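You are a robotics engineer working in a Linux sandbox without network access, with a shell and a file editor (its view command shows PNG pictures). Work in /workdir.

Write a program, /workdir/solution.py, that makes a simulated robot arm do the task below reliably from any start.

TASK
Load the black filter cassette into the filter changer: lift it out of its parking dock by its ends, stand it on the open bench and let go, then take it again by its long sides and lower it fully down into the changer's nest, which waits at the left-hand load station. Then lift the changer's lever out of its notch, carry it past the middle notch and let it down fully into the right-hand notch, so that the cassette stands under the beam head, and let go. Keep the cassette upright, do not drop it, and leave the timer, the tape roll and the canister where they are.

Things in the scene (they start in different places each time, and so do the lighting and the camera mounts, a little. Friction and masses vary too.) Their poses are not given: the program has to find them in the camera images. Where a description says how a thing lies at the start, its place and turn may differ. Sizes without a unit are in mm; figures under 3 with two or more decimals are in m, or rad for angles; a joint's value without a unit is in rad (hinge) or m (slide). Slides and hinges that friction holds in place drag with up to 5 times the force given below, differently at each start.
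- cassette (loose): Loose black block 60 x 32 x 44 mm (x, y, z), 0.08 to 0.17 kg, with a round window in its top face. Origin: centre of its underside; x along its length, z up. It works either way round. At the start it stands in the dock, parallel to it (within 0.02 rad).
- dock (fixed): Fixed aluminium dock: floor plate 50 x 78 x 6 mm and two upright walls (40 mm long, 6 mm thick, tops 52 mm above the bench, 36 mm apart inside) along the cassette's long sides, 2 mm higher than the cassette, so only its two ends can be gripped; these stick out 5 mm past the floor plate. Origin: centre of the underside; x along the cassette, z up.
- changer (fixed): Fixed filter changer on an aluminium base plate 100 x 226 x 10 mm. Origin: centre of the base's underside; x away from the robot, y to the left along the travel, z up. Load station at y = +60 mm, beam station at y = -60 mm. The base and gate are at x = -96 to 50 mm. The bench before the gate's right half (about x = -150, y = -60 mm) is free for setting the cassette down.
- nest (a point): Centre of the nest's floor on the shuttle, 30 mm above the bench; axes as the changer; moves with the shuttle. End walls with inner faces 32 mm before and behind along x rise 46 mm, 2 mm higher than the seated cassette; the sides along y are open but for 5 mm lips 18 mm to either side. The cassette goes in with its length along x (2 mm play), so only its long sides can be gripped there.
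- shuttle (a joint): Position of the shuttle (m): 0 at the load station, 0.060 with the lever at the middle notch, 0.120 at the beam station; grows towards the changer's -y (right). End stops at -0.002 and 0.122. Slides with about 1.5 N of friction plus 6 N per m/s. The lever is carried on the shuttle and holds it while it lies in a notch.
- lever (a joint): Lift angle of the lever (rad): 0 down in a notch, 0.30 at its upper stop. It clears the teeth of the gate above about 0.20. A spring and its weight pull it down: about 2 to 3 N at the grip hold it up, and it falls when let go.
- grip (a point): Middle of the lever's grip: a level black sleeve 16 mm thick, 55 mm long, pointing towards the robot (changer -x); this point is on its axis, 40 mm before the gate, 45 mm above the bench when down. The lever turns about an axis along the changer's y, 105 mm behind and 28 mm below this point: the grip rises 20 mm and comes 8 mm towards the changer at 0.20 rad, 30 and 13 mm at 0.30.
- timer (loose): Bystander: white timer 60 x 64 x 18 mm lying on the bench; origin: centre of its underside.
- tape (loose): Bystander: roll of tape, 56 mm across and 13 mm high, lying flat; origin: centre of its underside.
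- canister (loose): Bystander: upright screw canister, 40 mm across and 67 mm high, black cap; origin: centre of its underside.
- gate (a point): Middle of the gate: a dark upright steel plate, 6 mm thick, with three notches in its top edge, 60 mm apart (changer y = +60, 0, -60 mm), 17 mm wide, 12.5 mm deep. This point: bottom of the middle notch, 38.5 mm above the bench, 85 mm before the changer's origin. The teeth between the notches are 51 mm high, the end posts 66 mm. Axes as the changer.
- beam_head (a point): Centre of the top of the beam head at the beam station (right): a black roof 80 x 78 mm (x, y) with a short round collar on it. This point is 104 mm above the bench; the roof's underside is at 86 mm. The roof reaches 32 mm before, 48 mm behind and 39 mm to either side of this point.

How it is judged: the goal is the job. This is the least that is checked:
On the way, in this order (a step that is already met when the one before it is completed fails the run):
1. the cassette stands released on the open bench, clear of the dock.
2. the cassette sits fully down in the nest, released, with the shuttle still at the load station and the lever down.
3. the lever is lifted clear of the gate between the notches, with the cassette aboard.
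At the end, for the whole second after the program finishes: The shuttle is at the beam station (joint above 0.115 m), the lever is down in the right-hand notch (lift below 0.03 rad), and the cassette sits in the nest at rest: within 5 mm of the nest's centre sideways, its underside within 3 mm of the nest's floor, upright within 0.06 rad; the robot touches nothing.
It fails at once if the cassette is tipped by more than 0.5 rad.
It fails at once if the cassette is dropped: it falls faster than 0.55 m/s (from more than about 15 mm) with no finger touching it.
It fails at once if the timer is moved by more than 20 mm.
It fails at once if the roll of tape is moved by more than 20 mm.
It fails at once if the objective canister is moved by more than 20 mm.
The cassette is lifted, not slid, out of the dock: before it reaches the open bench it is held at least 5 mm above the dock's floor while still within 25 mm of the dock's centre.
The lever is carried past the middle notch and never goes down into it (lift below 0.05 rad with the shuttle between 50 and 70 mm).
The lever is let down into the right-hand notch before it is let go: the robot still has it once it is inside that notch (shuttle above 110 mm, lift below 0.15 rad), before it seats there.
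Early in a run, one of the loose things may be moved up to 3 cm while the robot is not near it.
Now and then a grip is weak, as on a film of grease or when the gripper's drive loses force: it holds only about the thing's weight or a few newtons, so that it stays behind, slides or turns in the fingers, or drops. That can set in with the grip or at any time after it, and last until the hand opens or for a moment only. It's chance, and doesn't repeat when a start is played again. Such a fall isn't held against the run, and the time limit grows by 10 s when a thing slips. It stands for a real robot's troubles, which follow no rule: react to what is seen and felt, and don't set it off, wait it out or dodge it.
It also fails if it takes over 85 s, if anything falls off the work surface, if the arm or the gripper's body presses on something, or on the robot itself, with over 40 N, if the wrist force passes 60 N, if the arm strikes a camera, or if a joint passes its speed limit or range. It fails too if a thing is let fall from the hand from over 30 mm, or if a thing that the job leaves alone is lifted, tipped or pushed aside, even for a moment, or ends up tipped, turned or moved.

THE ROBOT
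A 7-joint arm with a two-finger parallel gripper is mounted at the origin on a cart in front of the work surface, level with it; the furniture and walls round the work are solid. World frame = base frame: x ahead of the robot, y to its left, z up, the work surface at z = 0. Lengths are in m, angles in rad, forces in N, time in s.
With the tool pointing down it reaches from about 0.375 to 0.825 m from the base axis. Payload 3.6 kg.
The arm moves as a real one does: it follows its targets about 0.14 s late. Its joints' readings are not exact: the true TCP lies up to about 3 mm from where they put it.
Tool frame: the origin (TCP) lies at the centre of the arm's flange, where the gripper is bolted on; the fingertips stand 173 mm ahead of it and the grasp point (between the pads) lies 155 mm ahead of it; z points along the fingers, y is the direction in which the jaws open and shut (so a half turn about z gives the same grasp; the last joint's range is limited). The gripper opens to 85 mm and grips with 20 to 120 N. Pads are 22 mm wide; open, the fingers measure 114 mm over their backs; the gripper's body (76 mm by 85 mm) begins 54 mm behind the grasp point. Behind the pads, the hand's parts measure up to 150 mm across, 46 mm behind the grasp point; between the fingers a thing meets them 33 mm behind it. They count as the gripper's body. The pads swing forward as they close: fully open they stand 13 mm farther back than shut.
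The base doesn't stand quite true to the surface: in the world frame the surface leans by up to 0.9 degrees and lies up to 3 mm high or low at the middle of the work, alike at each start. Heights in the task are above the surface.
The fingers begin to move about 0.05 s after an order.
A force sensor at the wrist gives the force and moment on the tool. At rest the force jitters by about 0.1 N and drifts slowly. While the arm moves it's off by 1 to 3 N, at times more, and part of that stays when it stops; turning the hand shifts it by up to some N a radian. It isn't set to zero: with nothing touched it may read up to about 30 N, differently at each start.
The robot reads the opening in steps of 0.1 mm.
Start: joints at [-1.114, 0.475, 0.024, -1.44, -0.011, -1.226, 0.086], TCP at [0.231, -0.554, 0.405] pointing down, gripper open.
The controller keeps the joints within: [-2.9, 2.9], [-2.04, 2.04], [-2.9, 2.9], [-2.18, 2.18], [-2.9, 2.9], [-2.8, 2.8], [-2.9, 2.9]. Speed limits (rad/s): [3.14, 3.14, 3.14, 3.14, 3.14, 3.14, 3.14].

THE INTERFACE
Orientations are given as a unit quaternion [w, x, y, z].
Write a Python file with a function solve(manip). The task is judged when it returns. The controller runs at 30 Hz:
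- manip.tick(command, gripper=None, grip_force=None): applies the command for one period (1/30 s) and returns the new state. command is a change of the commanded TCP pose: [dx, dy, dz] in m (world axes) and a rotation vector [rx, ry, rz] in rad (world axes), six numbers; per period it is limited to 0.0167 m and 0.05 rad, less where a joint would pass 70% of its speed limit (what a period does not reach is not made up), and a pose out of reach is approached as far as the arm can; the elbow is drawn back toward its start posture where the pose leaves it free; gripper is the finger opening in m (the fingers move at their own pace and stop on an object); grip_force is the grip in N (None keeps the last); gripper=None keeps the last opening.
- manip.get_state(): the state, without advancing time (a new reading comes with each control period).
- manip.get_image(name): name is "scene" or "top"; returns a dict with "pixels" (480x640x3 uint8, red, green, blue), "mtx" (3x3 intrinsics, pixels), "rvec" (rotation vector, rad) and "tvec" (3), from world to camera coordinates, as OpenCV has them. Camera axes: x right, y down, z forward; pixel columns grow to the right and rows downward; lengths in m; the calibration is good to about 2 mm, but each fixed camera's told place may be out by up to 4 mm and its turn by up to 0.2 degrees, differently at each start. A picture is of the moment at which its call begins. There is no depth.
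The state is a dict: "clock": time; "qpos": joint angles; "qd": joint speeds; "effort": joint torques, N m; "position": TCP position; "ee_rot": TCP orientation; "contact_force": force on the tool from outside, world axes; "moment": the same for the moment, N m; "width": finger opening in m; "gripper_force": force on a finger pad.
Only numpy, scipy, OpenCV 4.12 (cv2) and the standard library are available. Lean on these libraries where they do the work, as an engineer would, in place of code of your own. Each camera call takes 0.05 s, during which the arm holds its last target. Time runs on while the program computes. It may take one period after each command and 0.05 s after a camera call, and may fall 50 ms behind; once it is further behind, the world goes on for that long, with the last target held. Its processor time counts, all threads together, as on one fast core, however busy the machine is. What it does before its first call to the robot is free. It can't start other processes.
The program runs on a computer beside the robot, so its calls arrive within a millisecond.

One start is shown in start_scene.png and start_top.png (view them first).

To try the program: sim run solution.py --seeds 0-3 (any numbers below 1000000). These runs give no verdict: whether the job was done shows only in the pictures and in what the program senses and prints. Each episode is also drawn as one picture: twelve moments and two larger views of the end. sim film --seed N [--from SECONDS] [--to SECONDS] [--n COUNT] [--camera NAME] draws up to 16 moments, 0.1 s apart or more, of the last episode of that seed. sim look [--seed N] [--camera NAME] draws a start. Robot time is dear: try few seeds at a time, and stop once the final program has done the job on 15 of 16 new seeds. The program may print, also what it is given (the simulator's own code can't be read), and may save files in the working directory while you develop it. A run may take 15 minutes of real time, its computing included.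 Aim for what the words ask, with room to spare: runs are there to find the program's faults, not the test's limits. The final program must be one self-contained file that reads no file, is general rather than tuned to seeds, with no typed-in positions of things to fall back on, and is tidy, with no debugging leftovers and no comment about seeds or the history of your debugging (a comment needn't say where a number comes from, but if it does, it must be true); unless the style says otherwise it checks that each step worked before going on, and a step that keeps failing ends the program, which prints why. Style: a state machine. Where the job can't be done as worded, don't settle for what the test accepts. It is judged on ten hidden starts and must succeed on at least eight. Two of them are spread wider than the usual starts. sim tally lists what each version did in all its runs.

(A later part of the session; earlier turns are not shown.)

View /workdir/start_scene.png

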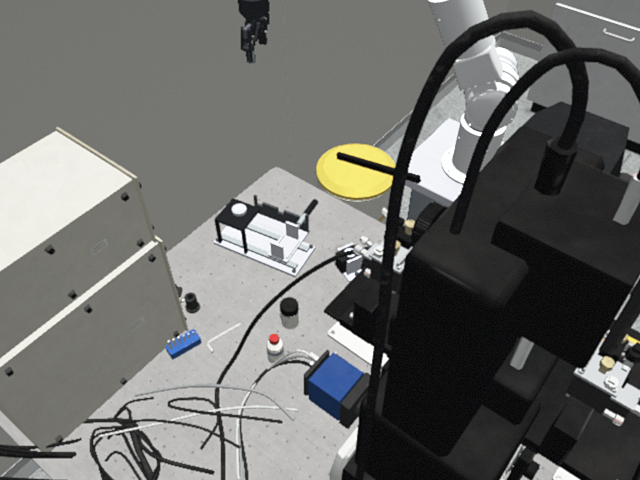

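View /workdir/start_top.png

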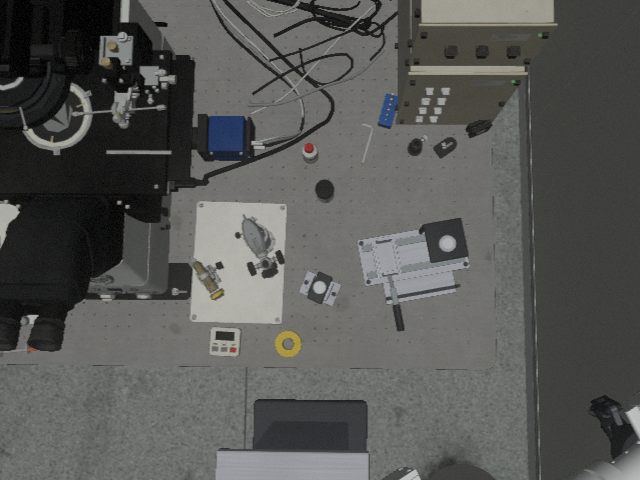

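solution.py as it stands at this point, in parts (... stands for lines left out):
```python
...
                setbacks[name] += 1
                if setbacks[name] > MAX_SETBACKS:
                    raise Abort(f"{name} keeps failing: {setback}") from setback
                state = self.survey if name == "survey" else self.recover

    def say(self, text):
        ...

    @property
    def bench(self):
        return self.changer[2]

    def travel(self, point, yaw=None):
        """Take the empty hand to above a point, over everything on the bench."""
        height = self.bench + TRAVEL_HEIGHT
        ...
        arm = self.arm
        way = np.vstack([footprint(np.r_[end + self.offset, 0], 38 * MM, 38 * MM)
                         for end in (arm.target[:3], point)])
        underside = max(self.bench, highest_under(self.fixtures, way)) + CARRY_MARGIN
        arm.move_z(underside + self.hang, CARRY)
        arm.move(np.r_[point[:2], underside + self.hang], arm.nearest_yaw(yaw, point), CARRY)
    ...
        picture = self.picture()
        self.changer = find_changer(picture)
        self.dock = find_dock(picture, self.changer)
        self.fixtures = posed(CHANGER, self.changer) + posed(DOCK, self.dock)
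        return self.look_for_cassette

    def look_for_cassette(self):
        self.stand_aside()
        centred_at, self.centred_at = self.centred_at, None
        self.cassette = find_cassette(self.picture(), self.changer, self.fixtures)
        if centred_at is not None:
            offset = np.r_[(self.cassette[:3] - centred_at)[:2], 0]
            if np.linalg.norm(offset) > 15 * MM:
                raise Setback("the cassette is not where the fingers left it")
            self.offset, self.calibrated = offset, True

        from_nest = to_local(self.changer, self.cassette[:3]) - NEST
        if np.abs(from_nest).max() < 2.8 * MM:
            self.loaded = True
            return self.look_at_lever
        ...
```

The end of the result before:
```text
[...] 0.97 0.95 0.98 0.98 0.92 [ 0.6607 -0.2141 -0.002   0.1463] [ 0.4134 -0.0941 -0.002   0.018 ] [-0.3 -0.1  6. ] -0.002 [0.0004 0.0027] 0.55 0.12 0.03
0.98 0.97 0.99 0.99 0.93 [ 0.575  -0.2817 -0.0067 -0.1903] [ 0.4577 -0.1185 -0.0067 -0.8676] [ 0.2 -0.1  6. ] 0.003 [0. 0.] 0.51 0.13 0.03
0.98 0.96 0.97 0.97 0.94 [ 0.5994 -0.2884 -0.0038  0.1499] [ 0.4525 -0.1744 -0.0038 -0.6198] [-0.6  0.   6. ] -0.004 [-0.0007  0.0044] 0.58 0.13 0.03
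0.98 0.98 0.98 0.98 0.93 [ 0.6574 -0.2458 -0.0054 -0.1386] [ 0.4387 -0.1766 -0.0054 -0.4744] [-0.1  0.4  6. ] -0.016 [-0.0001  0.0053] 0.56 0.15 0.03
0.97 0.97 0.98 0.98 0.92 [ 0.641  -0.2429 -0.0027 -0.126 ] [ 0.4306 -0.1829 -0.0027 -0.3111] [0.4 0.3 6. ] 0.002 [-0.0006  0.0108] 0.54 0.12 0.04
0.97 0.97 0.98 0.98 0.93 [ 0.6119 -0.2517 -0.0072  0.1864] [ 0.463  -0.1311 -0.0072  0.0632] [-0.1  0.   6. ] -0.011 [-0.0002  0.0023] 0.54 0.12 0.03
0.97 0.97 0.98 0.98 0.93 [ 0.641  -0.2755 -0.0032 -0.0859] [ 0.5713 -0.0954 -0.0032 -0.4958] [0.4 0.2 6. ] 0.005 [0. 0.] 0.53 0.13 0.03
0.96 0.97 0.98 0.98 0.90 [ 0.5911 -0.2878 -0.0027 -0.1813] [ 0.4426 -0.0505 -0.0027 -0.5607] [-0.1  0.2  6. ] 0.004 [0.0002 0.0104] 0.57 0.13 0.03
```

```bash
cd /workdir; python3 - <<'E'
s=open('solution.py').read()
s=s.replace("""        self.fixtures = posed(CHANGER, self.changer) + posed(DOCK, self.dock)
        return self.look_for_cassette
""","""        self.fixtures = posed(CHANGER, self.changer) + posed(DOCK, self.dock)
        return self.touch_bench

    def touch_bench(self):
        arm, level = self.arm, self.bench + TIP_OFFSET
        arm.tick(gripper=0.0, grip_force=LIGHT_FORCE)
        self.travel(self.place(BENCH_SPOT), self.changer[3])
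        arm.move_z(level + 20 * MM)
        arm.settle(1.5 * MM)
        contact = arm.lower((level - 20 * MM, 2 * TOUCH))
        if contact is None:
            raise Setback("the bench is not where it was seen")
        self.offset[2] += level - contact
        return self.look_for_cassette
""")
s=s.replace("""        return self.changer[2]

""","""        return self.changer[2] - self.offset[2]

""")
s=s.replace("""        underside = max(self.bench, highest_under(self.fixtures, way)) + CARRY_MARGIN""","""        obstacle = highest_under(self.fixtures, way) - self.offset[2]
        underside = max(self.bench, obstacle) + CARRY_MARGIN""")
s=s.replace("""            offset = np.r_[(self.cassette[:3] - centred_at)[:2], 0]
""","""            offset = self.cassette[:2] - centred_at[:2]
""").replace("self.offset, self.calibrated = offset, True","self.offset[:2], self.calibrated = offset, True")
s=s.replace('state = self.survey if name == "survey" else self.recover','state = state if name in ("survey", "touch_bench") else self.recover')
open('solution.py','w').write(s)
E
cat > dev_tail.py <<'E'


# ---- development harness
import pickle, time, os
np.set_printoptions(suppress=True, linewidth=200)
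FAULT = None
class Spy:
    def __init__(s, m): s.m=m; s.log=[]; s.imgs=[]; s.job=None; s.cur=''; s.t0=0; s.fired=None
    def get_state(s): return s.m.get_state()
    def get_image(s, n):
        im=s.m.get_image(n); s.imgs.append((s.job.arm.state['clock'],im)); return im
    def tick(s, c, **k):
        if FAULT and s.fired is None and s.cur==FAULT[0] and s.job.arm.state['clock']-s.t0>FAULT[1]:
            s.fired=s.job.arm.state['clock']; s.w=s.job.arm.state['width']; print('   FAULT',s.fired)
        if s.fired is not None and s.w is not None:
            if k.get('gripper',0)>0: s.w=None
            elif s.job.arm.state['clock']-s.fired<FAULT[2]: k=dict(gripper=s.w+FAULT[3])
            else: k=dict(gripper=0.0); s.w=None
        st=s.m.tick(c, **k); s.log.append((s.cur,st,s.job.arm.target.copy())); return st
_say=Job.say
def say(self,t):
    self.manip.cur=t; self.manip.t0=self.arm.state['clock']; _say(self,t)
Job.say=say
_lower=Arm.lower
def lower(self,*legs):
    e=self.position-self.target[:3]; f=self.force; m=self.state['moment']
    r=_lower(self,*legs)
    if r is not None or len(legs)>1: print('        lower: start err',(e*1e3).round(1),'end err',((self.position-self.target[:3])*1e3).round(1),'contact',None if r is None else round(r*1e3,1),'legs',[round(l[0]*1e3,1) for l in legs],'dF',(self.force-f).round(1),'dM',(self.state['moment']-m).round(2))
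    return r
Arm.lower=lower
_fc=find_cassette
def find_cassette(p,c,f):
    r=_fc(p,c,f); print('        cassette in changer frame',(to_local(c,r[:3])*1e3).round(1),round((r[3]-c[3]+np.pi/2)%np.pi-np.pi/2,3)); return r
_fl=find_lever
def find_lever(p,c):
    r=_fl(p,c); print('        lever',r.round(4)); return r
_feel=Job.feel_lever
def feel(self,l):
    f=self.arm.force; r=_feel(self,l); print('        feel',r,round(self.lift,3),'dF',(self.arm.state['contact_force']-f).round(1),'w',self.arm.state['width']); return r
Job.feel_lever=feel
def solve(manip):
    cv2.setNumThreads(1)
    s=Spy(manip); j=s.job=Job(s)
    try: j.run()
    except Abort as e: print('stopped',e)
    finally:
        print('changer',j.changer.round(4),'dock',j.dock.round(4),'offset',(j.offset*1e3).round(1),'bench',round(j.bench*1e3,1))
        sc=manip.get_image('scene')
        pickle.dump(dict(log=s.log,imgs=s.imgs,scene=sc,changer=j.changer,dock=j.dock,offset=j.offset),open('data/r_%d.pkl'%time.time_ns(),'wb'))
E
cat > mk.sh <<'E'
cat solution.py dev_tail.py > dev.py; [ -n "$1" ] && echo "$1" >> dev.py; true
E
sh mk.sh; sim run dev.py --seeds 1
```

```text
seed 1: ran (53.04 s, 0.89 s of it while the program computed)
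  peaks (forces smoothed over 0.04 s; joint_speed as a share of its limit): {'wrist_N': 21.46, 'joint_speed': 0.35}
  printed:
      0.0 s  survey
      0.0 s  touch_bench
            lower: start err [-0.  -0.   0.1] end err [-0.2  0.1  0.8] contact 12.1 legs [np.float64(-15.1)] dF [0.2 0.1 5.3] dM [ 0.09 -0.04 -0.01]
      5.3 s  look_for_cassette
            cassette in changer frame [ 53.1 207.5   6. ] -0.747
      7.1 s  take_cassette
     12.0 s  stand_on_bench
            lower: start err [ 0.4 -0.2 -1.1] end err [ 0.9 -0.6  0.5] contact 21.5 legs [np.float64(30.0), np.float64(16.0)] dF [-0.4  1.8 23. ] dM [ 0.85 -0.45  0.02]
     19.0 s  centre_cassette
     23.4 s  look_for_cassette
            cassette in changer frame [-161.3  -48.7    0. ] -0.001
     25.1 s  take_cassette
     28.6 s  load_nest
            lower: start err [-0.2 -0.4  0.1] end err [-0.2 -0.2  0.7] contact 56.4 legs [np.float64(61.8), np.float64(48.8)] dF [0.3 0.4 7.1] dM [ 0.18 -0.04 -0.01]
     35.2 s  look_for_cassette
            cassette in changer frame [ 0.8 60.7 30. ] -0.013
     37.5 s  look_at_lever
            lever [ 0.0002 -0.0095]
     38.0 s  take_lever
     41.4 s  lift_lever
            feel True 0.289 dF [-4.6  5.1 -5.5] w 0.014715
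     43.2 s  carry_lever
            feel True 0.287 dF [ 0.4 -1.  -7.5] w 0.014715
            feel True 0.285 dF [-1.7 -0.4 -5.1] w 0.014715
     47.2 s  lower_lever
            feel True -0.03 dF [ 4.2 -4.1  3.9] w 0.014715
     49.9 s  look_at_lever
            lever [0.12 0.  ]
     51.6 s  done: the lever is down at the beam station
    changer [ 0.5868 -0.2896 -0.0131  0.2232] dock [ 0.5929 -0.0751 -0.0131 -0.524 ] offset [-1.1  4.4 -7.2] bench -5.9
seed 1 drawn, picture: /workdir/pics/film_18_1.png
1 run
```

View /workdir/pics/film_18_1.png

```bash
cd /workdir; cat > lg.py <<'E'
import pickle,glob,sys,numpy as np
from scipy.spatial.transform import Rotation as Ro
np.set_printoptions(suppress=True,linewidth=200)
f=sorted(glob.glob('data/r_*'))[int(sys.argv[1])];d=pickle.load(open(f,'rb'))
a,b,k=float(sys.argv[2]),float(sys.argv[3]),int(sys.argv[4]);f0=None
for i,(n,s,t) in enumerate(d['log']):
    if a<=s['clock']<=b and i%k==0:
        if f0 is None:f0=s['contact_force'];m0=s['moment']
        p=s['position']+Ro.from_quat(np.roll(s['ee_rot'],-1)).apply([0,0,.155])
        print('%.2f'%s['clock'],n[:8],(t[:3]*1e3).round(1),t[3:].round(2),((p-t[:3])*1e3).round(1),(s['contact_force']-f0).round(1),(s['moment']-m0).round(2),'%.1f %.0f'%(s['width']*1e3,s['gripper_force']))
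E
python3 lg.py -1 10.5 13 3; echo; python3 lg.py -1 16 19.3 2; echo;python3 lg.py -1 22 23.5 2; echo; python3 lg.py -1 40.3 50 3
```

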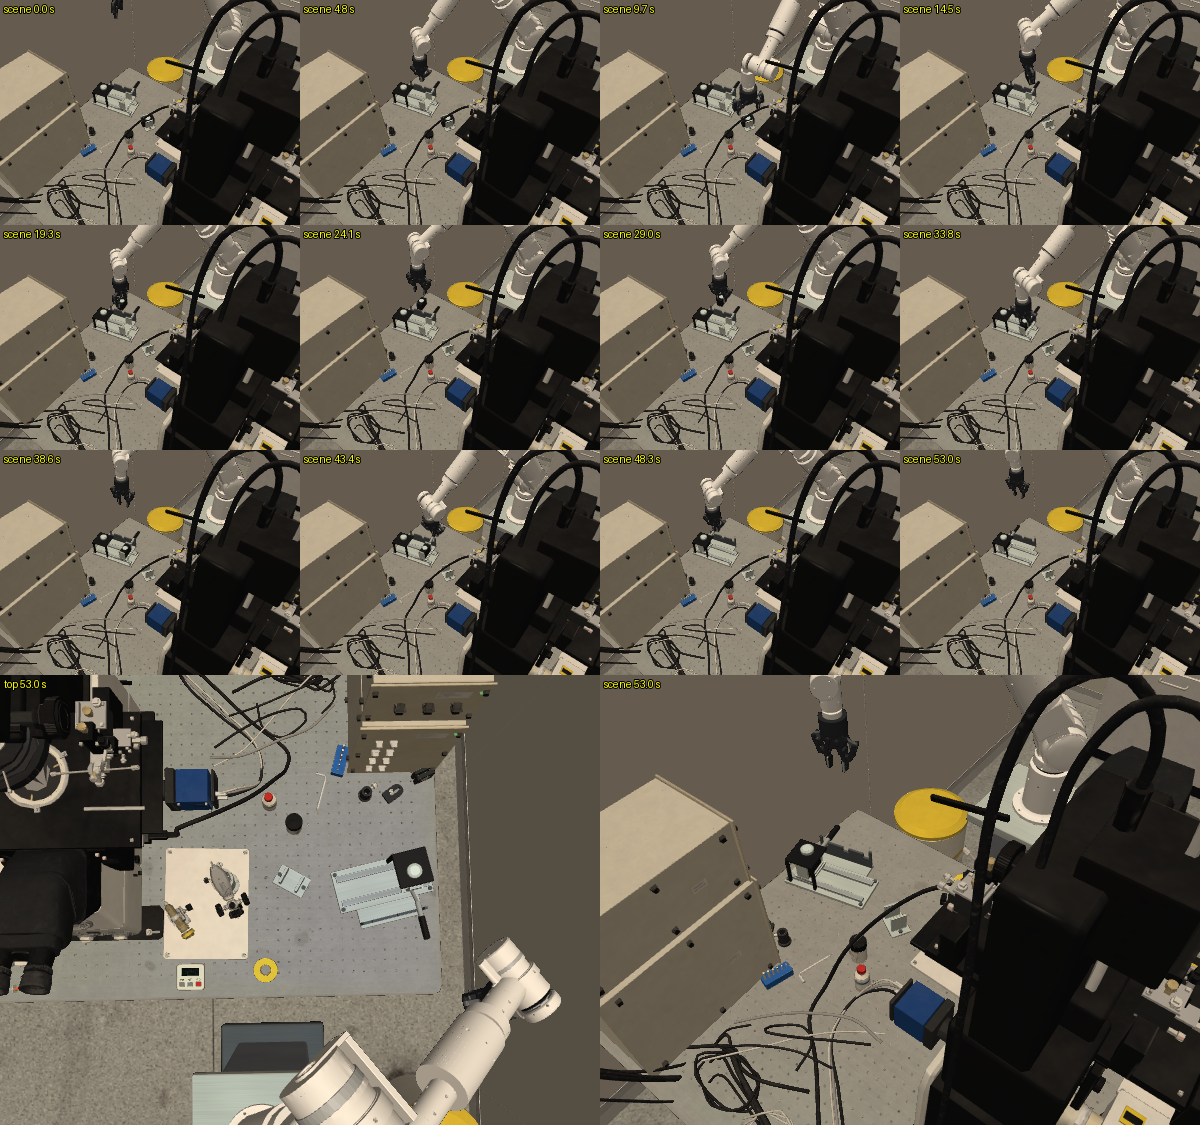

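```text
10.53 take_cas [592.6 -75.5  72.1] [1.05 0.  ] [-1.2  0.  -0.4] [0. 0. 0.] [0. 0. 0.] 84.0 0
10.63 take_cas [592.6 -75.5  72.1] [1.05 0.  ] [ 0.3 -0.1  0.2] [ 0.2  0.1 -0. ] [ 0.   -0.01 -0.  ] 84.0 0
10.73 take_cas [592.6 -75.5  72.1] [1.05 0.  ] [ 1.  -0.1  0.5] [-0.   0.   0.3] [ 0.   -0.01 -0.01] 84.0 0
10.83 take_cas [592.6 -75.5  72.1] [1.05 0.  ] [ 1.2 -0.1  0.6] [ 0.  -0.   0.1] [ 0.   -0.01 -0.  ] 84.0 0
10.93 take_cas [592.6 -75.5  65.1] [1.05 0.  ] [ 1.6 -0.2  7. ] [-0.  0.  1.] [-0.01 -0.01 -0.  ] 84.0 0
11.03 take_cas [592.6 -75.5  58.1] [1.05 0.  ] [ 2.6 -0.2  9.8] [-0.4  0.   0.9] [ 0. -0. -0.] 84.0 0
11.13 take_cas [592.6 -75.5  51.1] [1.05 0.  ] [ 3.8 -0.3 10.9] [0.1 0.2 0.6] [-0.   -0.03 -0.  ] 84.0 0
11.23 take_cas [592.6 -75.5  44.1] [1.05 0.  ] [ 3.1 -0.2 10.6] [-0.3  0.3  0.6] [ 0.   -0.01 -0.  ] 84.0 0
11.33 take_cas [592.6 -75.5  37.1] [1.05 0.  ] [ 2.4 -0.2 10.3] [-0.2  0.9  0.5] [ 0.   -0.01  0.  ] 84.0 0
11.43 take_cas [592.6 -75.5  30.1] [1.05 0.  ] [ 2.1 -0.1 10.1] [-0.6 -0.3 -0.1] [ 0.01 -0.01 -0.  ] 84.0 0
11.53 take_cas [592.6 -75.5  30.1] [1.05 0.  ] [ 1.6 -0.1  3.7] [-0.1 -0.5 -0.2] [ 0.  0. -0.] 84.0 0
11.63 take_cas [592.6 -75.5  30.1] [1.05 0.  ] [ 1.5 -0.1  1.4] [-0.2  0.1  0.2] [ 0.   -0.02 -0.  ] 84.0 0
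11.73 take_cas [592.6 -75.5  30.1] [1.05 0.  ] [ 1.3 -0.1  0.8] [-0.1 -0.   0. ] [ 0. -0. -0.] 78.4 0
11.83 take_cas [592.6 -75.5  30.1] [1.05 0.  ] [ 1.1 -0.2  0.7] [-0.   0.   0.5] [ 0.01 -0.02  0.01] 64.7 0
11.93 take_cas [592.6 -75.5  30.1] [1.05 0.  ] [ 1.2 -0.1  0.9] [ 1.9 -0.2  8.7] [ 0.   -0.35 -0.  ] 59.3 59
12.03 take_cas [592.6 -75.5  30.1] [1.05 0.  ] [ 1.  -0.1  0.9] [ 1.3 -0.   5.6] [ 0.03 -0.17 -0.  ] 59.3 58
12.13 stand_on [592.6 -75.5  35.9] [1.05 0.  ] [ 0.8 -0.1 -4.9] [ 1.  -0.2  4.1] [-0.03 -0.19 -0.  ] 59.3 58
12.23 stand_on [592.6 -75.5  50.8] [1.05 0.  ] [ -1.5   0.3 -18.9] [-0.7  0.8 -2.8] [ 0.02  0.01 -0.  ] 59.3 58
12.33 stand_on [592.6 -75.5  70.9] [1.05 0.  ] [ -1.4   0.3 -27.3] [ 0.6 -0.7 -2.2] [ 0.01 -0.01 -0.01] 59.3 58
12.43 stand_on [592.6 -75.5  92.2] [1.05 0.  ] [ -0.1  -0.  -29.7] [ 0.1 -0.7 -1.1] [ 0.01 -0.02 -0.  ] 59.3 58
12.53 stand_on [592.6 -75.5 111. ] [1.05 0.  ] [  0.3  -0.1 -27.9] [-0.4 -0.2 -0.5] [ 0.01 -0.02  0.  ] 59.3 58
12.63 stand_on [592.6 -75.5 123.3] [1.05 0.  ] [  0.7  -0.1 -20.9] [-0.2  0.1  0.3] [ 0.01 -0.02  0.  ] 59.3 58
12.73 stand_on [592.5 -75.7 126. ] [1.05 0.  ] [ 1.  -0.  -9.5] [-0.4 -0.4  0.5] [ 0.01 -0.01 -0.  ] 59.3 58
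12.83 stand_on [591.6 -77.6 126. ] [1.03 0.  ] [ 2.   1.8 -2.8] [ 0.2  0.2 -0.6] [ 0.03 -0.03 -0.  ] 59.3 58
12.93 stand_on [589.6 -81.6 126. ] [1. 0.] [ 3.2  4.5 -1.1] [ 0.5  0.6 -0.8] [ 0.03 -0.01  0.  ] 59.3 58

16.03 stand_on [ 440.7 -378.1   55.6] [-1.35  0.  ] [ 3.4  1.  14.9] [0. 0. 0.] [0. 0. 0.] 59.3 57
16.10 stand_on [ 440.7 -378.1   55. ] [-1.35  0.  ] [2.9 1.  7.9] [ 0.1 -0.2 -0.5] [-0.   -0.    0.01] 59.3 57
16.17 stand_on [ 440.7 -378.1   55. ] [-1.35  0.  ] [2.3 0.8 3.7] [0.3 0.9 0.2] [0.01 0.02 0.  ] 59.3 57
16.23 stand_on [ 440.7 -378.1   55. ] [-1.35  0.  ] [1.9 0.3 2. ] [0.3 0.6 0.6] [0.   0.   0.01] 59.3 57
16.30 stand_on [ 440.7 -378.1   55. ] [-1.35  0.  ] [ 1.5 -0.   0.8] [0.5 0.7 0.5] [-0.  0.  0.] 59.3 57
16.37 stand_on [ 440.7 -378.1   55. ] [-1.35  0.  ] [ 1.  -0.  -0.3] [0.4 0.2 0.6] [-0.   -0.    0.01] 59.3 57
16.43 stand_on [ 440.7 -378.1   55. ] [-1.35  0.  ] [ 0.5 -0.  -1.3] [0.5 0.2 0.7] [-0.01  0.    0.01] 59.3 57
16.50 stand_on [ 440.7 -378.1   55. ] [-1.35  0.  ] [ 0.3  0.  -1.7] [0.4 0.3 0.4] [0.   0.01 0.01] 59.3 57
16.57 stand_on [ 440.7 -378.1   55. ] [-1.35  0.  ] [ 0.3 -0.1 -1.3] [0.2 0.3 0.5] [-0.  0.  0.] 59.3 57
16.63 stand_on [ 440.7 -378.1   54. ] [-1.35  0.  ] [ 0.4 -0.2  0.2] [0.6 0.4 0.5] [0. 0. 0.] 59.3 57
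16.70 stand_on [ 440.7 -378.1   52. ] [-1.35  0.  ] [ 0.6 -0.4  2.4] [0.2 0.4 1. ] [-0.   -0.    0.01] 59.3 57
16.77 stand_on [ 440.7 -378.1   50. ] [-1.35  0.  ] [ 0.7 -0.4  3.6] [0.4 0.2 0.9] [-0.01  0.    0.  ] 59.3 57
16.83 stand_on [ 440.7 -378.1   48. ] [-1.35  0.  ] [ 0.8 -0.4  4.4] [0.5 0.5 0.2] [0.   0.01 0.01] 59.3 57
16.90 stand_on [ 440.7 -378.1   46. ] [-1.35  0.  ] [ 1.  -0.5  5.2] [0.8 0.3 0.5] [0.01 0.   0.  ] 59.3 57
16.97 stand_on [ 440.7 -378.1   44. ] [-1.35  0.  ] [ 1.2 -0.7  6.1] [0.4 0.  1.1] [-0.   -0.    0.01] 59.3 57
17.03 stand_on [ 440.7 -378.1   42. ] [-1.35  0.  ] [ 1.5 -0.8  7. ] [0.7 0.2 1. ] [ 0.01 -0.    0.  ] 59.3 57
17.10 stand_on [ 440.7 -378.1   40. ] [-1.35  0.  ] [ 1.6 -0.9  7.2] [0.5 0.5 0.7] [-0.   -0.    0.01] 59.3 57
17.17 stand_on [ 440.7 -378.1   38. ] [-1.35  0.  ] [ 1.5 -0.8  6.8] [0.6 0.5 0.7] [-0.  0.  0.] 59.3 57
17.23 stand_on [ 440.7 -378.1   36. ] [-1.35  0.  ] [ 1.3 -0.7  6.3] [0.7 0.3 0.5] [-0.    0.01  0.01] 59.3 57
17.30 stand_on [ 440.7 -378.1   34. ] [-1.35  0.  ] [ 1.1 -0.6  5.8] [0.5 0.2 0.4] [-0.    0.01  0.01] 59.3 57
17.37 stand_on [ 440.7 -378.1   32. ] [-1.35  0.  ] [ 1.  -0.5  5.4] [ 0.8 -0.1 -0.1] [0.   0.01 0.01] 59.3 57
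17.43 stand_on [ 440.7 -378.1   30. ] [-1.35  0.  ] [ 0.9 -0.5  5.2] [0.4 0.3 0.6] [0. 0. 0.] 59.3 57
17.50 stand_on [ 440.7 -378.1   29.3] [-1.35  0.  ] [ 0.9 -0.4  3.7] [0.8 0.4 0.2] [-0.  0.  0.] 59.3 57
17.57 stand_on [ 440.7 -378.1   28.6] [-1.35  0.  ] [ 0.8 -0.4  2.7] [0.4 0.4 0.5] [-0.  0.  0.] 59.3 57
17.63 stand_on [ 440.7 -378.1   28. ] [-1.35  0.  ] [ 0.8 -0.4  2.3] [0.5 0.4 0.5] [-0.    0.01  0.01] 59.3 57
17.70 stand_on [ 440.7 -378.1   27.3] [-1.35  0.  ] [ 0.8 -0.4  2.2] [0.7 0.7 0.4] [0.   0.   0.01] 59.3 57
17.77 stand_on [ 440.7 -378.1   26.6] [-1.35  0.  ] [ 0.8 -0.4  2.1] [0.2 0.4 0.6] [0.   0.   0.01] 59.3 57
17.83 stand_on [ 440.7 -378.1   26. ] [-1.35  0.  ] [ 0.8 -0.4  2.1] [0.4 0.7 0.7] [0. 0. 0.] 59.3 57
17.90 stand_on [ 440.7 -378.1   25.3] [-1.35  0.  ] [ 0.8 -0.4  2.1] [0.7 0.7 0.6] [-0.    0.    0.01] 59.3 57
17.97 stand_on [ 440.7 -378.1   24.6] [-1.35  0.  ] [ 0.8 -0.4  2.1] [0.7 0.6 0.7] [-0.    0.01  0.01] 59.3 57
18.03 stand_on [ 440.7 -378.1   24. ] [-1.35  0.  ] [ 0.8 -0.4  2.1] [0.5 0.4 0.7] [-0.    0.01 -0.  ] 59.3 57
18.10 stand_on [ 440.7 -378.1   23.3] [-1.35  0.  ] [ 0.8 -0.4  2.1] [0.8 0.4 0.7] [ 0.   -0.    0.01] 59.3 57
18.17 stand_on [ 440.7 -378.1   22.6] [-1.35  0.  ] [ 0.8 -0.4  2.1] [0.4 0.2 0.8] [-0.    0.01  0.01] 59.3 57
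18.23 stand_on [ 440.7 -378.1   22. ] [-1.35  0.  ] [ 0.8 -0.4  2.1] [0.4 0.2 0.9] [0.   0.   0.01] 59.3 57
18.30 stand_on [ 440.7 -378.1   21.3] [-1.35  0.  ] [ 0.8 -0.4  2.1] [0.7 0.4 0.7] [-0.    0.    0.01] 59.3 57
18.37 stand_on [ 440.7 -378.1   20.6] [-1.35  0.  ] [ 0.8 -0.4  2. ] [0.8 0.1 0.9] [-0.    0.01  0.  ] 59.3 57
18.43 stand_on [ 440.7 -378.1   20. ] [-1.35  0.  ] [ 0.8 -0.4  2. ] [0.4 0.1 0.6] [0.   0.   0.01] 59.3 57
18.50 stand_on [ 440.7 -378.1   19.3] [-1.35  0.  ] [ 0.8 -0.5  2.5] [0.3 0.4 7.4] [ 0.2  -0.14  0.  ] 59.3 58
18.57 stand_on [ 440.7 -378.1   21.1] [-1.35  0.  ] [ 0.8 -0.5  0.6] [ 0.4  0.8 12.7] [ 0.38 -0.3   0.01] 59.3 59
18.63 stand_on [ 440.7 -378.1   21.1] [-1.35  0.  ] [ 0.8 -0.5  0.6] [ 0.9  1.2 16. ] [ 0.48 -0.41  0.01] 59.3 59
18.70 stand_on [ 440.7 -378.1   21.1] [-1.35  0.  ] [ 0.9 -0.6  0.5] [ 0.6  1.5 20.1] [ 0.66 -0.43  0.  ] 59.3 60
18.77 stand_on [ 440.7 -378.1   21.1] [-1.35  0.  ] [ 0.9 -0.7  0.4] [-0.   2.7 24.4] [ 0.96 -0.38  0.05] 59.3 60
18.83 stand_on [ 440.7 -378.1   21.1] [-1.35  0.  ] [ 0.9 -0.6  0.5] [-0.1  2.1 23.5] [ 0.85 -0.45  0.03] 59.3 60
18.90 stand_on [ 440.7 -378.1   21.1] [-1.35  0.  ] [ 0.9 -0.7  0.2] [ 0.7 -0.2  5.1] [-0.  0. -0.] 60.8 0
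18.97 stand_on [ 440.7 -378.1   21.1] [-1.35  0.  ] [-0.1  0.3 -0.9] [0.3 0.3 3. ] [0.01 0.02 0.01] 69.8 0
19.03 stand_on [ 440.7 -378.1   21.1] [-1.35  0.  ] [-0.7  0.8 -1.5] [0.2 0.1 1.9] [0.02 0.01 0.  ] 77.5 0
19.10 centre_c [ 440.7 -378.1   23.7] [-1.35  0.  ] [-0.3  0.3 -4.4] [0.6 0.4 1.4] [ 0.  0. -0.] 78.0 0
19.17 centre_c [ 440.7 -378.1   30.4] [-1.35  0.  ] [  0.2  -0.1 -10.1] [ 0.2 -0.4  1.4] [-0.  0.  0.] 78.0 0
19.23 centre_c [ 440.7 -378.1   39.6] [-1.35  0.  ] [  0.2  -0.2 -15.5] [ 1.5 -0.5  1.3] [-0.01 -0.01  0.01] 78.0 0
19.30 centre_c [ 440.7 -378.1   49.6] [-1.35  0.  ] [ -0.9   0.6 -19. ] [ 0.5 -0.   0.8] [0.01 0.01 0.  ] 78.0 0

22.03 centre_c [ 440.7 -378.1   66.1] [0.22 0.  ] [0.8 0.  1. ] [0. 0. 0.] [0. 0. 0.] 59.9 0
22.10 centre_c [ 440.7 -378.1   61.4] [0.22 0.  ] [ 1.  -0.2  5.4] [0.1 0.  0.7] [ 0.01 -0.    0.  ] 59.9 0
22.17 centre_c [ 440.7 -378.1   56.8] [0.22 0.  ] [ 1.3 -0.4  8.3] [0.4 0.1 0.7] [ 0.01 -0.01  0.01] 59.9 0
22.23 centre_c [ 440.7 -378.1   52.1] [0.22 0.  ] [ 1.6 -0.6  9.5] [ 0.6 -0.2  0.5] [ 0.01 -0.   -0.  ] 59.9 0
22.30 centre_c [ 440.7 -378.1   47.4] [0.22 0.  ] [ 2.1 -0.9 10.2] [ 0.5 -0.1  0.6] [ 0.01 -0.01  0.  ] 59.9 0
22.37 centre_c [ 440.7 -378.1   42.8] [0.22 0.  ] [ 2.7 -1.4 10.6] [-0.3 -0.1  0.4] [ 0.01 -0.   -0.  ] 59.9 0
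22.43 centre_c [ 440.7 -378.1   38.1] [0.22 0.  ] [ 3.2 -1.7 10.8] [ 0.5 -0.6  0.6] [-0.01 -0.    0.  ] 59.9 0
22.50 centre_c [ 440.7 -378.1   33.4] [0.22 0.  ] [ 2.8 -1.4 10.6] [-0.5 -0.4  0.7] [ 0.01 -0.    0.  ] 59.9 0
22.57 centre_c [ 440.7 -378.1   28.8] [0.22 0.  ] [ 2.4 -1.1 10.4] [0.4 0.2 0.3] [ 0.01 -0.    0.  ] 59.9 0
22.63 centre_c [ 440.7 -378.1   24.1] [0.22 0.  ] [ 2.1 -0.9 10.2] [-0.2 -0.7  0.7] [ 0.01 -0.    0.  ] 59.9 0
22.70 centre_c [ 440.7 -378.1   24.1] [0.22 0.  ] [ 1.8 -0.7  5.6] [-0. -1.  0.] [ 0.01 -0.01 -0.  ] 59.9 0
22.77 centre_c [ 440.7 -378.1   24.1] [0.22 0.  ] [ 1.5 -0.5  2.6] [ 0.  -0.2  0.3] [ 0.01 -0.01  0.  ] 59.9 0
22.83 centre_c [ 440.7 -378.1   24.1] [0.22 0.  ] [ 1.4 -0.4  1.3] [ 0.2 -0.2  0.4] [ 0.01 -0.01  0.  ] 59.9 0
22.90 centre_c [ 440.7 -378.1   24.1] [0.22 0.  ] [ 1.1 -0.1  0.8] [ 0.5 -0.1  0.5] [ 0.   -0.02  0.  ] 58.6 0
22.97 centre_c [ 440.7 -378.1   24.1] [0.22 0.  ] [0.7 0.1 0.5] [0.2 0.1 0.4] [ 0.   -0.01  0.  ] 49.3 0
23.03 centre_c [ 440.7 -378.1   24.1] [0.22 0.  ] [0.2 0.5 0.2] [1.6 0.5 4.4] [ 0.55 -0.09  0.03] 39.3 2
23.10 centre_c [ 440.7 -378.1   24.1] [0.22 0.  ] [-0.8  1.3  0.3] [-0.3  0.2 -0.5] [0.02 0.02 0.01] 31.7 20
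23.17 centre_c [ 440.7 -378.1   24.1] [0.22 0.  ] [-0.5  1.   0.2] [ 0.4 -0.2  0.2] [ 0.04  0.02 -0.  ] 31.7 20
23.23 centre_c [ 440.7 -378.1   24.1] [0.22 0.  ] [-0.3  0.8  0.2] [ 0.1 -0.1  0.1] [0.05 0.06 0.  ] 31.7 20
23.30 centre_c [ 440.7 -378.1   24.1] [0.22 0.  ] [0.1 0.4 0.3] [0.1 0.2 0.4] [ 0.01  0.   -0.  ] 33.1 0
23.37 centre_c [ 440.7 -378.1   24.1] [0.22 0.  ] [0.6 0.1 0.5] [ 0.1 -0.5  0.5] [-0.   -0.01 -0.  ] 42.5 0
23.43 centre_c [ 440.7 -378.1   24.1] [0.22 0.  ] [ 0.8 -0.1  0.6] [-0.  -0.1  0.4] [ 0.   -0.01  0.  ] 49.8 0
23.50 look_for [ 440.7 -378.1   26.7] [0.22 0.  ] [ 1.  -0.2 -1.9] [-0.1 -0.1  0.1] [ 0.01 -0.    0.01] 50.0 0

40.38 take_lev [ 449.6 -264.1   56.1] [0.22 0.  ] [-0.1 -0.2  9. ] [0. 0. 0.] [0. 0. 0.] 40.0 0
40.48 take_lev [ 449.6 -264.1   49.1] [0.22 0.  ] [-0.2 -0.2  9.1] [-0.2 -0.1 -0.5] [-0.  0. -0.] 40.0 0
40.58 take_lev [ 449.6 -264.1   42.1] [0.22 0.  ] [-0.2 -0.2  9.1] [-0.4 -0.1 -1.2] [-0.01  0.   -0.01] 40.0 0
40.67 take_lev [ 449.6 -264.1   35.1] [0.22 0.  ] [-0.2 -0.2  9.1] [-0.5 -0.3 -0.8] [-0.  0. -0.] 40.0 0
40.77 take_lev [ 449.6 -264.1   35.1] [0.22 0.  ] [-0.4 -0.1  2.8] [-0.3  0.6 -0.8] [0.   0.01 0.  ] 40.0 0
40.88 take_lev [ 449.6 -264.1   35.1] [0.22 0.  ] [-0.3 -0.2  0.6] [-0.3  0.4 -0.4] [0. 0. 0.] 40.0 0
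40.98 take_lev [ 449.6 -264.1   35.1] [ 0.22 -0.  ] [-0.1 -0.2  0.1] [ 0.2  0.3 -0. ] [-0.01 -0.   -0.  ] 40.0 0
41.08 take_lev [ 449.6 -264.1   35.1] [ 0.22 -0.01] [-0.1  0.3 -0.4] [-0.1  0.5 -0.1] [ 0.02 -0.   -0.  ] 40.0 0
41.17 take_lev [ 449.6 -264.1   35.1] [ 0.22 -0.01] [-0.6  0.1 -1. ] [ 0.  -0.1 -0.7] [-0.    0.01  0.  ] 34.2 0
41.27 take_lev [ 449.6 -264.1   35.1] [ 0.22 -0.01] [-0.7  0.1 -1.2] [ 0.  -0.1 -0.2] [-0.    0.01  0.  ] 19.2 0
41.38 take_lev [ 449.6 -264.1   35.1] [ 0.22 -0.01] [-0.7 -0.6 -1.2] [ 0.5 -0.4  1.5] [-0.08 -0.13  0.18] 14.7 54
41.48 lift_lev [ 449.6 -264.1   35.3] [ 0.22 -0.01] [-0.7 -0.5 -1.4] [ 0.1 -1.6  1.5] [-0.27 -0.1   0.18] 14.7 54
41.58 lift_lev [ 450.3 -263.9   38.1] [0.22 0.02] [-1.4 -0.6 -4. ] [ 4.6 -2.4 -2.1] [-0.41 -0.9   0.25] 14.7 54
41.67 lift_lev [ 451.7 -263.6   43.2] [0.22 0.07] [-1.9 -0.7 -5.3] [ 4.8 -1.9 -6.2] [-0.44 -0.74  0.26] 14.7 53
41.77 lift_lev [ 453.7 -263.1   49.4] [0.22 0.13] [-2.9 -0.3 -6.8] [ 3.7 -1.9 -6.3] [-0.49 -0.53  0.27] 14.7 53
41.88 lift_lev [ 456.  -262.6   55.4] [0.22 0.18] [-3.7 -0.1 -7.4] [ 2.9 -3.2 -5.9] [-0.52 -0.4   0.28] 14.7 53
41.98 lift_lev [ 458.2 -262.1   60.2] [0.22 0.23] [-3.9 -0.  -6.5] [ 1.8 -2.9 -5.3] [-0.54 -0.3   0.32] 14.7 53
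42.08 lift_lev [ 459.5 -261.8   62.8] [0.22 0.26] [-3.2  0.3 -4.2] [-0.  -3.7 -4.6] [-0.55 -0.18  0.34] 14.7 53
42.17 lift_lev [ 459.6 -261.8   63. ] [0.22 0.26] [-1.8  0.7 -1.3] [ 0.7 -3.1 -5.1] [-0.5  -0.21  0.37] 14.7 53
42.27 lift_lev [ 459.6 -261.8   63. ] [0.22 0.26] [-1.3  0.7 -0.1] [ 0.7 -1.5 -5.1] [-0.23 -0.2   0.36] 14.7 53
42.38 lift_lev [ 459.6 -261.8   63. ] [0.22 0.26] [-1.2  0.7  0.1] [ 0.1  0.6 -5.4] [ 0.14 -0.21  0.31] 14.7 53
42.48 lift_lev [ 460.1 -261.7   63.9] [0.22 0.27] [-1.6  0.5 -0.7] [ 0.6  2.9 -5.7] [ 0.54 -0.26  0.25] 14.7 53
42.58 lift_lev [ 460.5 -261.6   64.8] [0.22 0.28] [-1.8  0.3 -1. ] [-0.6  3.6 -4.9] [ 0.63 -0.09  0.19] 14.7 54
42.67 lift_lev [ 461.  -261.5   65.6] [0.22 0.29] [-1.8 -0.  -1.1] [-1.8  3.2 -4.5] [0.59 0.04 0.17] 14.7 54
42.77 lift_lev [ 461.5 -261.4   66.5] [0.22 0.3 ] [-1.8 -0.1 -1.1] [-1.6  3.  -4.8] [0.58 0.05 0.16] 14.7 54
42.88 lift_lev [ 462.  -261.3   67.4] [0.22 0.31] [-2.  -0.1 -1.4] [-3.   2.4 -7.7] [0.52 0.05 0.18] 14.7 53
42.98 lift_lev [ 461.1 -261.5   65.8] [0.22 0.29] [-0.9  0.1  0.7] [ -4.1   2.  -10.6] [0.47 0.07 0.19] 14.7 53
43.08 lift_lev [ 460.4 -261.6   64.6] [0.22 0.28] [-0.3 -0.1  1.4] [-7.8  1.9 -2.6] [0.47 1.   0.1 ] 14.7 54
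43.17 lift_lev [ 459.8 -261.8   63.4] [0.22 0.26] [-0.2 -1.3  1. ] [-6.6  2.7  0.7] [0.41 0.93 0.15] 14.7 54
43.27 carry_le [ 460.1 -263.2   63.4] [0.22 0.26] [-1.1 -0.7 -0.2] [-4.9  2.2 -0.7] [0.49 0.58 0.2 ] 14.7 54
43.38 carry_le [ 461.  -267.1   63.4] [0.22 0.26] [-1.9  2.4 -0.6] [-5.8  1.9  0.3] [0.41 0.76 0.14] 14.7 54
43.48 carry_le [ 462.3 -272.6   63.4] [0.22 0.26] [-3.2  7.2 -0.8] [-5.4  4.7 -0.5] [0.67 0.64 0.04] 14.7 54
43.58 carry_le [ 463.7 -279.1   63.4] [0.22 0.26] [-2.9  9.   0.3] [-4.7  3.  -2.4] [0.53 0.62 0.14] 14.7 54
43.67 carry_le [ 465.2 -285.6   63.4] [0.22 0.26] [-2.9  9.8  0.5] [-4.4  2.7 -2.9] [0.55 0.59 0.14] 14.7 53
43.77 carry_le [ 466.6 -291.6   63.4] [0.22 0.26] [-2.7  9.3  0.5] [-4.  3. -3.] [0.54 0.55 0.15] 14.7 53
43.88 carry_le [ 467.6 -296.1   63.4] [0.22 0.26] [-2.4  7.6  0.5] [-4.3  2.4 -3. ] [0.51 0.6  0.14] 14.7 53
43.98 carry_le [ 468.1 -298.4   63.4] [0.22 0.26] [-1.7  4.7  0.4] [-4.1  2.5 -3. ] [0.48 0.63 0.16] 14.7 54
44.08 carry_le [ 468.2 -298.6   63.4] [0.22 0.26] [-1.   1.5  0.3] [-4.4  1.9 -2.9] [0.46 0.63 0.19] 14.7 54
44.17 carry_le [ 468.2 -298.6   63.4] [0.22 0.26] [-0.8  0.1  0.2] [-4.6  2.5 -2.8] [0.44 0.69 0.21] 14.7 54
44.27 carry_le [ 468.2 -298.6   63.4] [0.22 0.26] [-0.7 -0.   0.2] [-5.   2.3 -2.8] [0.4  0.75 0.17] 14.7 54
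44.38 carry_le [ 468.6 -298.5   64.2] [0.22 0.27] [-1.1 -0.2 -0.6] [-4.7  2.7 -3.1] [0.44 0.67 0.12] 14.7 54
44.48 carry_le [ 469.1 -298.4   65.1] [0.22 0.28] [-1.2 -0.8 -1. ] [-3.1  2.9 -4. ] [0.5  0.4  0.21] 14.7 54
44.58 carry_le [ 469.6 -298.3   66. ] [0.22 0.29] [-1.3 -1.  -1.1] [-3.2  2.4 -4.1] [0.5  0.44 0.21] 14.7 54
44.67 carry_le [ 470.1 -298.2   66.9] [0.22 0.3 ] [-1.4 -1.  -1.2] [-4.1  1.5 -6.3] [0.34 0.46 0.24] 14.7 53
44.77 carry_le [ 470.6 -298.1   67.7] [0.22 0.31] [-1.7 -1.1 -1.7] [-4.4  0.9 -9.7] [0.3  0.25 0.27] 14.7 53
44.88 carry_le [ 469.  -298.4   65. ] [0.22 0.28] [-0.  -0.8  1.2] [-8.4  2.1 -7.8] [0.5  0.97 0.19] 14.7 53
44.98 carry_le [ 468.2 -298.6   63.4] [0.22 0.26] [ 0.3 -2.2  1.1] [-7.6  1.4  0.4] [0.39 1.18 0.18] 14.7 54
45.08 carry_le [ 468.2 -299.3   63.2] [0.22 0.26] [-0.4 -3.2 -0.5] [-4.   2.7 -1.6] [0.56 0.38 0.28] 14.7 54
45.17 carry_le [ 469.  -302.8   63.2] [0.22 0.26] [-1.4 -0.3 -1.1] [-4.7  1.7 -0.6] [0.38 0.56 0.26] 14.7 54
45.27 carry_le [ 470.4 -308.7   63.2] [0.22 0.26] [-2.7  5.4 -1.2] [-5.4  2.5 -0.4] [0.45 0.71 0.17] 14.7 54
45.38 carry_le [ 472.1 -316.5   63.2] [0.22 0.26] [-3.2 11.4  0.1] [-9.3  2.4  0.6] [0.34 1.56 0.06] 14.7 54
45.48 carry_le [ 474.2 -325.5   63.2] [0.22 0.26] [-3.3 13.6  0.7] [-7.4  2.7 -1.2] [0.42 1.23 0.11] 14.7 53
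45.58 carry_le [ 476.4 -335.3   63.2] [0.22 0.26] [-3.5 14.5  0.8] [-6.5  2.1 -2.6] [0.45 1.11 0.14] 14.7 53
45.67 carry_le [ 478.7 -345.2   63.2] [0.22 0.26] [-3.6 15.1  0.8] [-6.8  2.3 -3. ] [0.45 1.11 0.14] 14.7 53
45.77 carry_le [ 480.8 -354.8   63.2] [0.22 0.26] [-3.5 14.8  0.8] [-6.2  2.7 -3.1] [0.46 1.04 0.16] 14.7 53
45.88 carry_le [ 482.8 -363.5   63.2] [0.22 0.26] [-3.2 13.6  0.7] [-5.9  2.2 -3.5] [0.48 0.91 0.18] 14.7 53
45.98 carry_le [ 484.4 -370.7   63.2] [0.22 0.26] [-2.8 11.7  0.6] [-4.4  2.2 -3.9] [0.48 0.8  0.19] 14.7 53
46.08 carry_le [ 485.6 -375.8   63.2] [0.22 0.26] [-2.2  9.2  0.6] [-4.5  3.  -4.5] [0.47 0.73 0.21] 14.7 53
46.17 carry_le [ 486.2 -378.4   63.2] [0.22 0.26] [-1.4  5.8  0.6] [-4.3  2.4 -5.1] [0.48 0.64 0.2 ] 14.7 53
46.27 carry_le [ 486.2 -378.6   63.2] [0.22 0.26] [-0.6  2.2  0.5] [-3.8  2.3 -4.4] [0.46 0.58 0.2 ] 14.7 53
46.38 carry_le [ 486.2 -378.6   63.2] [0.22 0.26] [-0.4  0.6  0.3] [-3.9  2.5 -4.3] [0.46 0.6  0.19] 14.7 53
46.48 carry_le [ 486.2 -378.6   63.2] [0.22 0.26] [-0.3  0.3  0.3] [-4.6  2.4 -3.4] [0.44 0.75 0.16] 14.7 54
46.58 carry_le [ 486.7 -378.5   64.1] [0.22 0.27] [-0.7  0.1 -0.6] [-4.4  2.3 -3.9] [0.45 0.62 0.13] 14.7 53
46.67 carry_le [ 487.2 -378.4   65. ] [0.22 0.28] [-0.9 -0.2 -0.9] [-4.3  2.6 -4. ] [0.44 0.61 0.15] 14.7 53
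46.77 carry_le [ 487.6 -378.3   65.8] [0.22 0.29] [-1.  -0.2 -1.1] [-4.8  2.2 -3.5] [0.41 0.74 0.16] 14.7 53
46.88 carry_le [ 488.1 -378.2   66.7] [0.22 0.3 ] [-1.2 -0.3 -1.5] [-5.   2.2 -6. ] [0.39 0.61 0.18] 14.7 53
46.98 carry_le [ 488.6 -378.    67.6] [0.22 0.31] [-1.6 -0.4 -2. ] [-5.   2.4 -8.2] [0.47 0.38 0.19] 14.7 53
47.08 carry_le [ 487.3 -378.3   65.2] [0.22 0.28] [-0.3 -0.   0.5] [-6.3  1.1 -9.3] [0.19 0.45 0.22] 14.7 53
47.17 carry_le [ 486.4 -378.5   63.6] [0.22 0.27] [ 0.4 -1.8  0.8] [-6.9  2.2 -0.3] [0.39 1.   0.17] 14.7 54
47.27 lower_le [ 486.1 -378.6   62.9] [0.22 0.26] [-0.2 -2.5 -0.5] [-5.3  4.5 -0.7] [0.8  0.65 0.14] 14.7 54
47.38 lower_le [ 485.8 -378.7   62.3] [0.22 0.25] [-0.3 -2.5 -0.8] [-5.7  3.2  0. ] [0.67 0.79 0.14] 14.7 54
47.48 lower_le [ 485.2 -378.8   61.1] [0.22 0.24] [-0.  -2.5 -0.3] [-6.2  2.8  0.5] [0.57 0.9  0.15] 14.7 54
47.58 lower_le [ 484.3 -379.    59.3] [0.22 0.22] [ 0.3 -2.4  0.3] [-6.1  2.6  0.2] [0.58 0.9  0.15] 14.7 54
47.67 lower_le [ 483.3 -379.2   57.2] [0.22 0.2 ] [ 0.5 -2.3  0.8] [-6.2  2.7  0.2] [0.56 0.88 0.16] 14.7 54
47.77 lower_le [ 482.3 -379.5   54.7] [0.22 0.18] [ 0.7 -2.3  1.3] [-6.2  4.   0.5] [0.56 0.85 0.17] 14.7 54
47.88 lower_le [ 481.2 -379.7   52. ] [0.22 0.15] [ 0.8 -2.3  1.5] [-5.7  3.5  0.1] [0.56 0.83 0.19] 14.7 54
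47.98 lower_le [ 480.2 -380.    49.3] [0.22 0.12] [ 0.8 -2.3  1.7] [-5.3  3.  -0.2] [0.55 0.79 0.2 ] 14.7 54
48.08 lower_le [ 479.2 -380.2   46.6] [0.22 0.1 ] [ 0.8 -2.2  1.6] [-4.9  2.1 -0.2] [0.54 0.77 0.21] 14.7 54
48.17 lower_le [ 478.5 -380.3   44.2] [0.22 0.08] [ 0.7 -2.3  1.4] [-4.6  3.  -0.9] [0.53 0.73 0.23] 14.7 54
48.27 lower_le [ 477.8 -380.5   42. ] [0.22 0.05] [ 0.6 -2.3  1.1] [-5.   2.6 -0.5] [0.52 0.69 0.24] 14.7 54
48.38 lower_le [ 477.4 -380.6   40.3] [0.22 0.04] [ 0.5 -2.3  0.5] [-4.8  2.8 -0.9] [0.51 0.67 0.24] 14.7 54
48.48 lower_le [ 477.1 -380.7   39.1] [0.22 0.03] [ 0.3 -2.3 -0.2] [-4.4  2.7 -0.6] [0.51 0.64 0.26] 14.7 54
48.58 lower_le [ 477.  -380.7   38.7] [0.22 0.02] [ 0.1 -2.3 -1. ] [-3.4  1.7 -1.3] [0.36 0.54 0.27] 14.7 54
48.67 lower_le [ 477.  -380.7   38.7] [0.22 0.02] [ 0.1 -2.3 -1. ] [-2.2  0.3 -2.7] [0.09 0.34 0.28] 14.7 54
48.77 lower_le [ 477.  -380.7   38.7] [0.22 0.02] [ 0.2 -2.2 -0.6] [-0.8 -1.3 -3.4] [-0.24  0.24  0.27] 14.7 53
48.88 lower_le [ 476.9 -380.7   38.4] [0.22 0.02] [ 0.4 -2.1 -0. ] [-0.5 -1.5 -3.9] [-0.26  0.24  0.3 ] 14.7 53
48.98 lower_le [ 476.6 -380.8   37.4] [0.22 0.01] [ 0.6 -2.1  0.8] [-0.7 -1.8 -3.6] [-0.34  0.3   0.29] 14.7 53
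49.08 lower_le [ 476.4 -380.8   36.5] [0.22 0.  ] [ 0.7 -2.   1.3] [ 0.6 -3.4 -4. ] [-0.56  0.12  0.25] 14.7 53
49.17 lower_le [ 476.2 -380.9   35.5] [ 0.22 -0.01] [ 0.6 -1.4  1.4] [ 0.4 -3.2 -4.4] [-0.58  0.12  0.22] 14.7 53
49.27 lower_le [ 476.  -380.9   34.5] [ 0.22 -0.01] [ 0.5 -0.9  1.4] [ 0.3 -3.  -4.1] [-0.59  0.12  0.21] 14.7 53
49.38 lower_le [ 475.8 -381.    33.5] [ 0.22 -0.02] [ 0.4 -0.7  1.4] [ 0.7 -3.2 -4.5] [-0.6  0.1  0.2] 14.7 53
49.48 lower_le [ 475.6 -381.    32.6] [ 0.22 -0.03] [ 0.3 -0.5  1.4] [ 0.9 -3.1 -4.2] [-0.6   0.09  0.2 ] 14.7 53
49.58 lower_le [ 475.4 -381.    31.6] [ 0.22 -0.04] [ 0.4 -0.4  1.6] [ 0.7 -2.1 -0.6] [-0.46  0.13  0.2 ] 14.7 54
49.67 lower_le [ 475.6 -381.    32.8] [ 0.22 -0.03] [ 0.1 -0.5 -0.2] [ 0.1 -1.7  3. ] [-0.29  0.21  0.2 ] 14.7 54
49.77 lower_le [ 475.6 -381.    32.8] [ 0.22 -0.03] [-0.1  1.2 -0.5] [ 1.6  1.1 -1.3] [ 0.12 -0.09 -0.01] 20.7 0
49.88 lower_le [ 475.6 -381.    32.8] [ 0.22 -0.03] [-0.3  3.8 -0. ] [-0.7 -0.2 -0.3] [-0.01  0.04 -0.01] 35.5 0
49.98 look_at_ [ 475.6 -381.    35.4] [ 0.22 -0.03] [ 2.   5.  -1.8] [ 0.   0.8 -0.2] [ 0.03 -0.02 -0.01] 40.0 0
```

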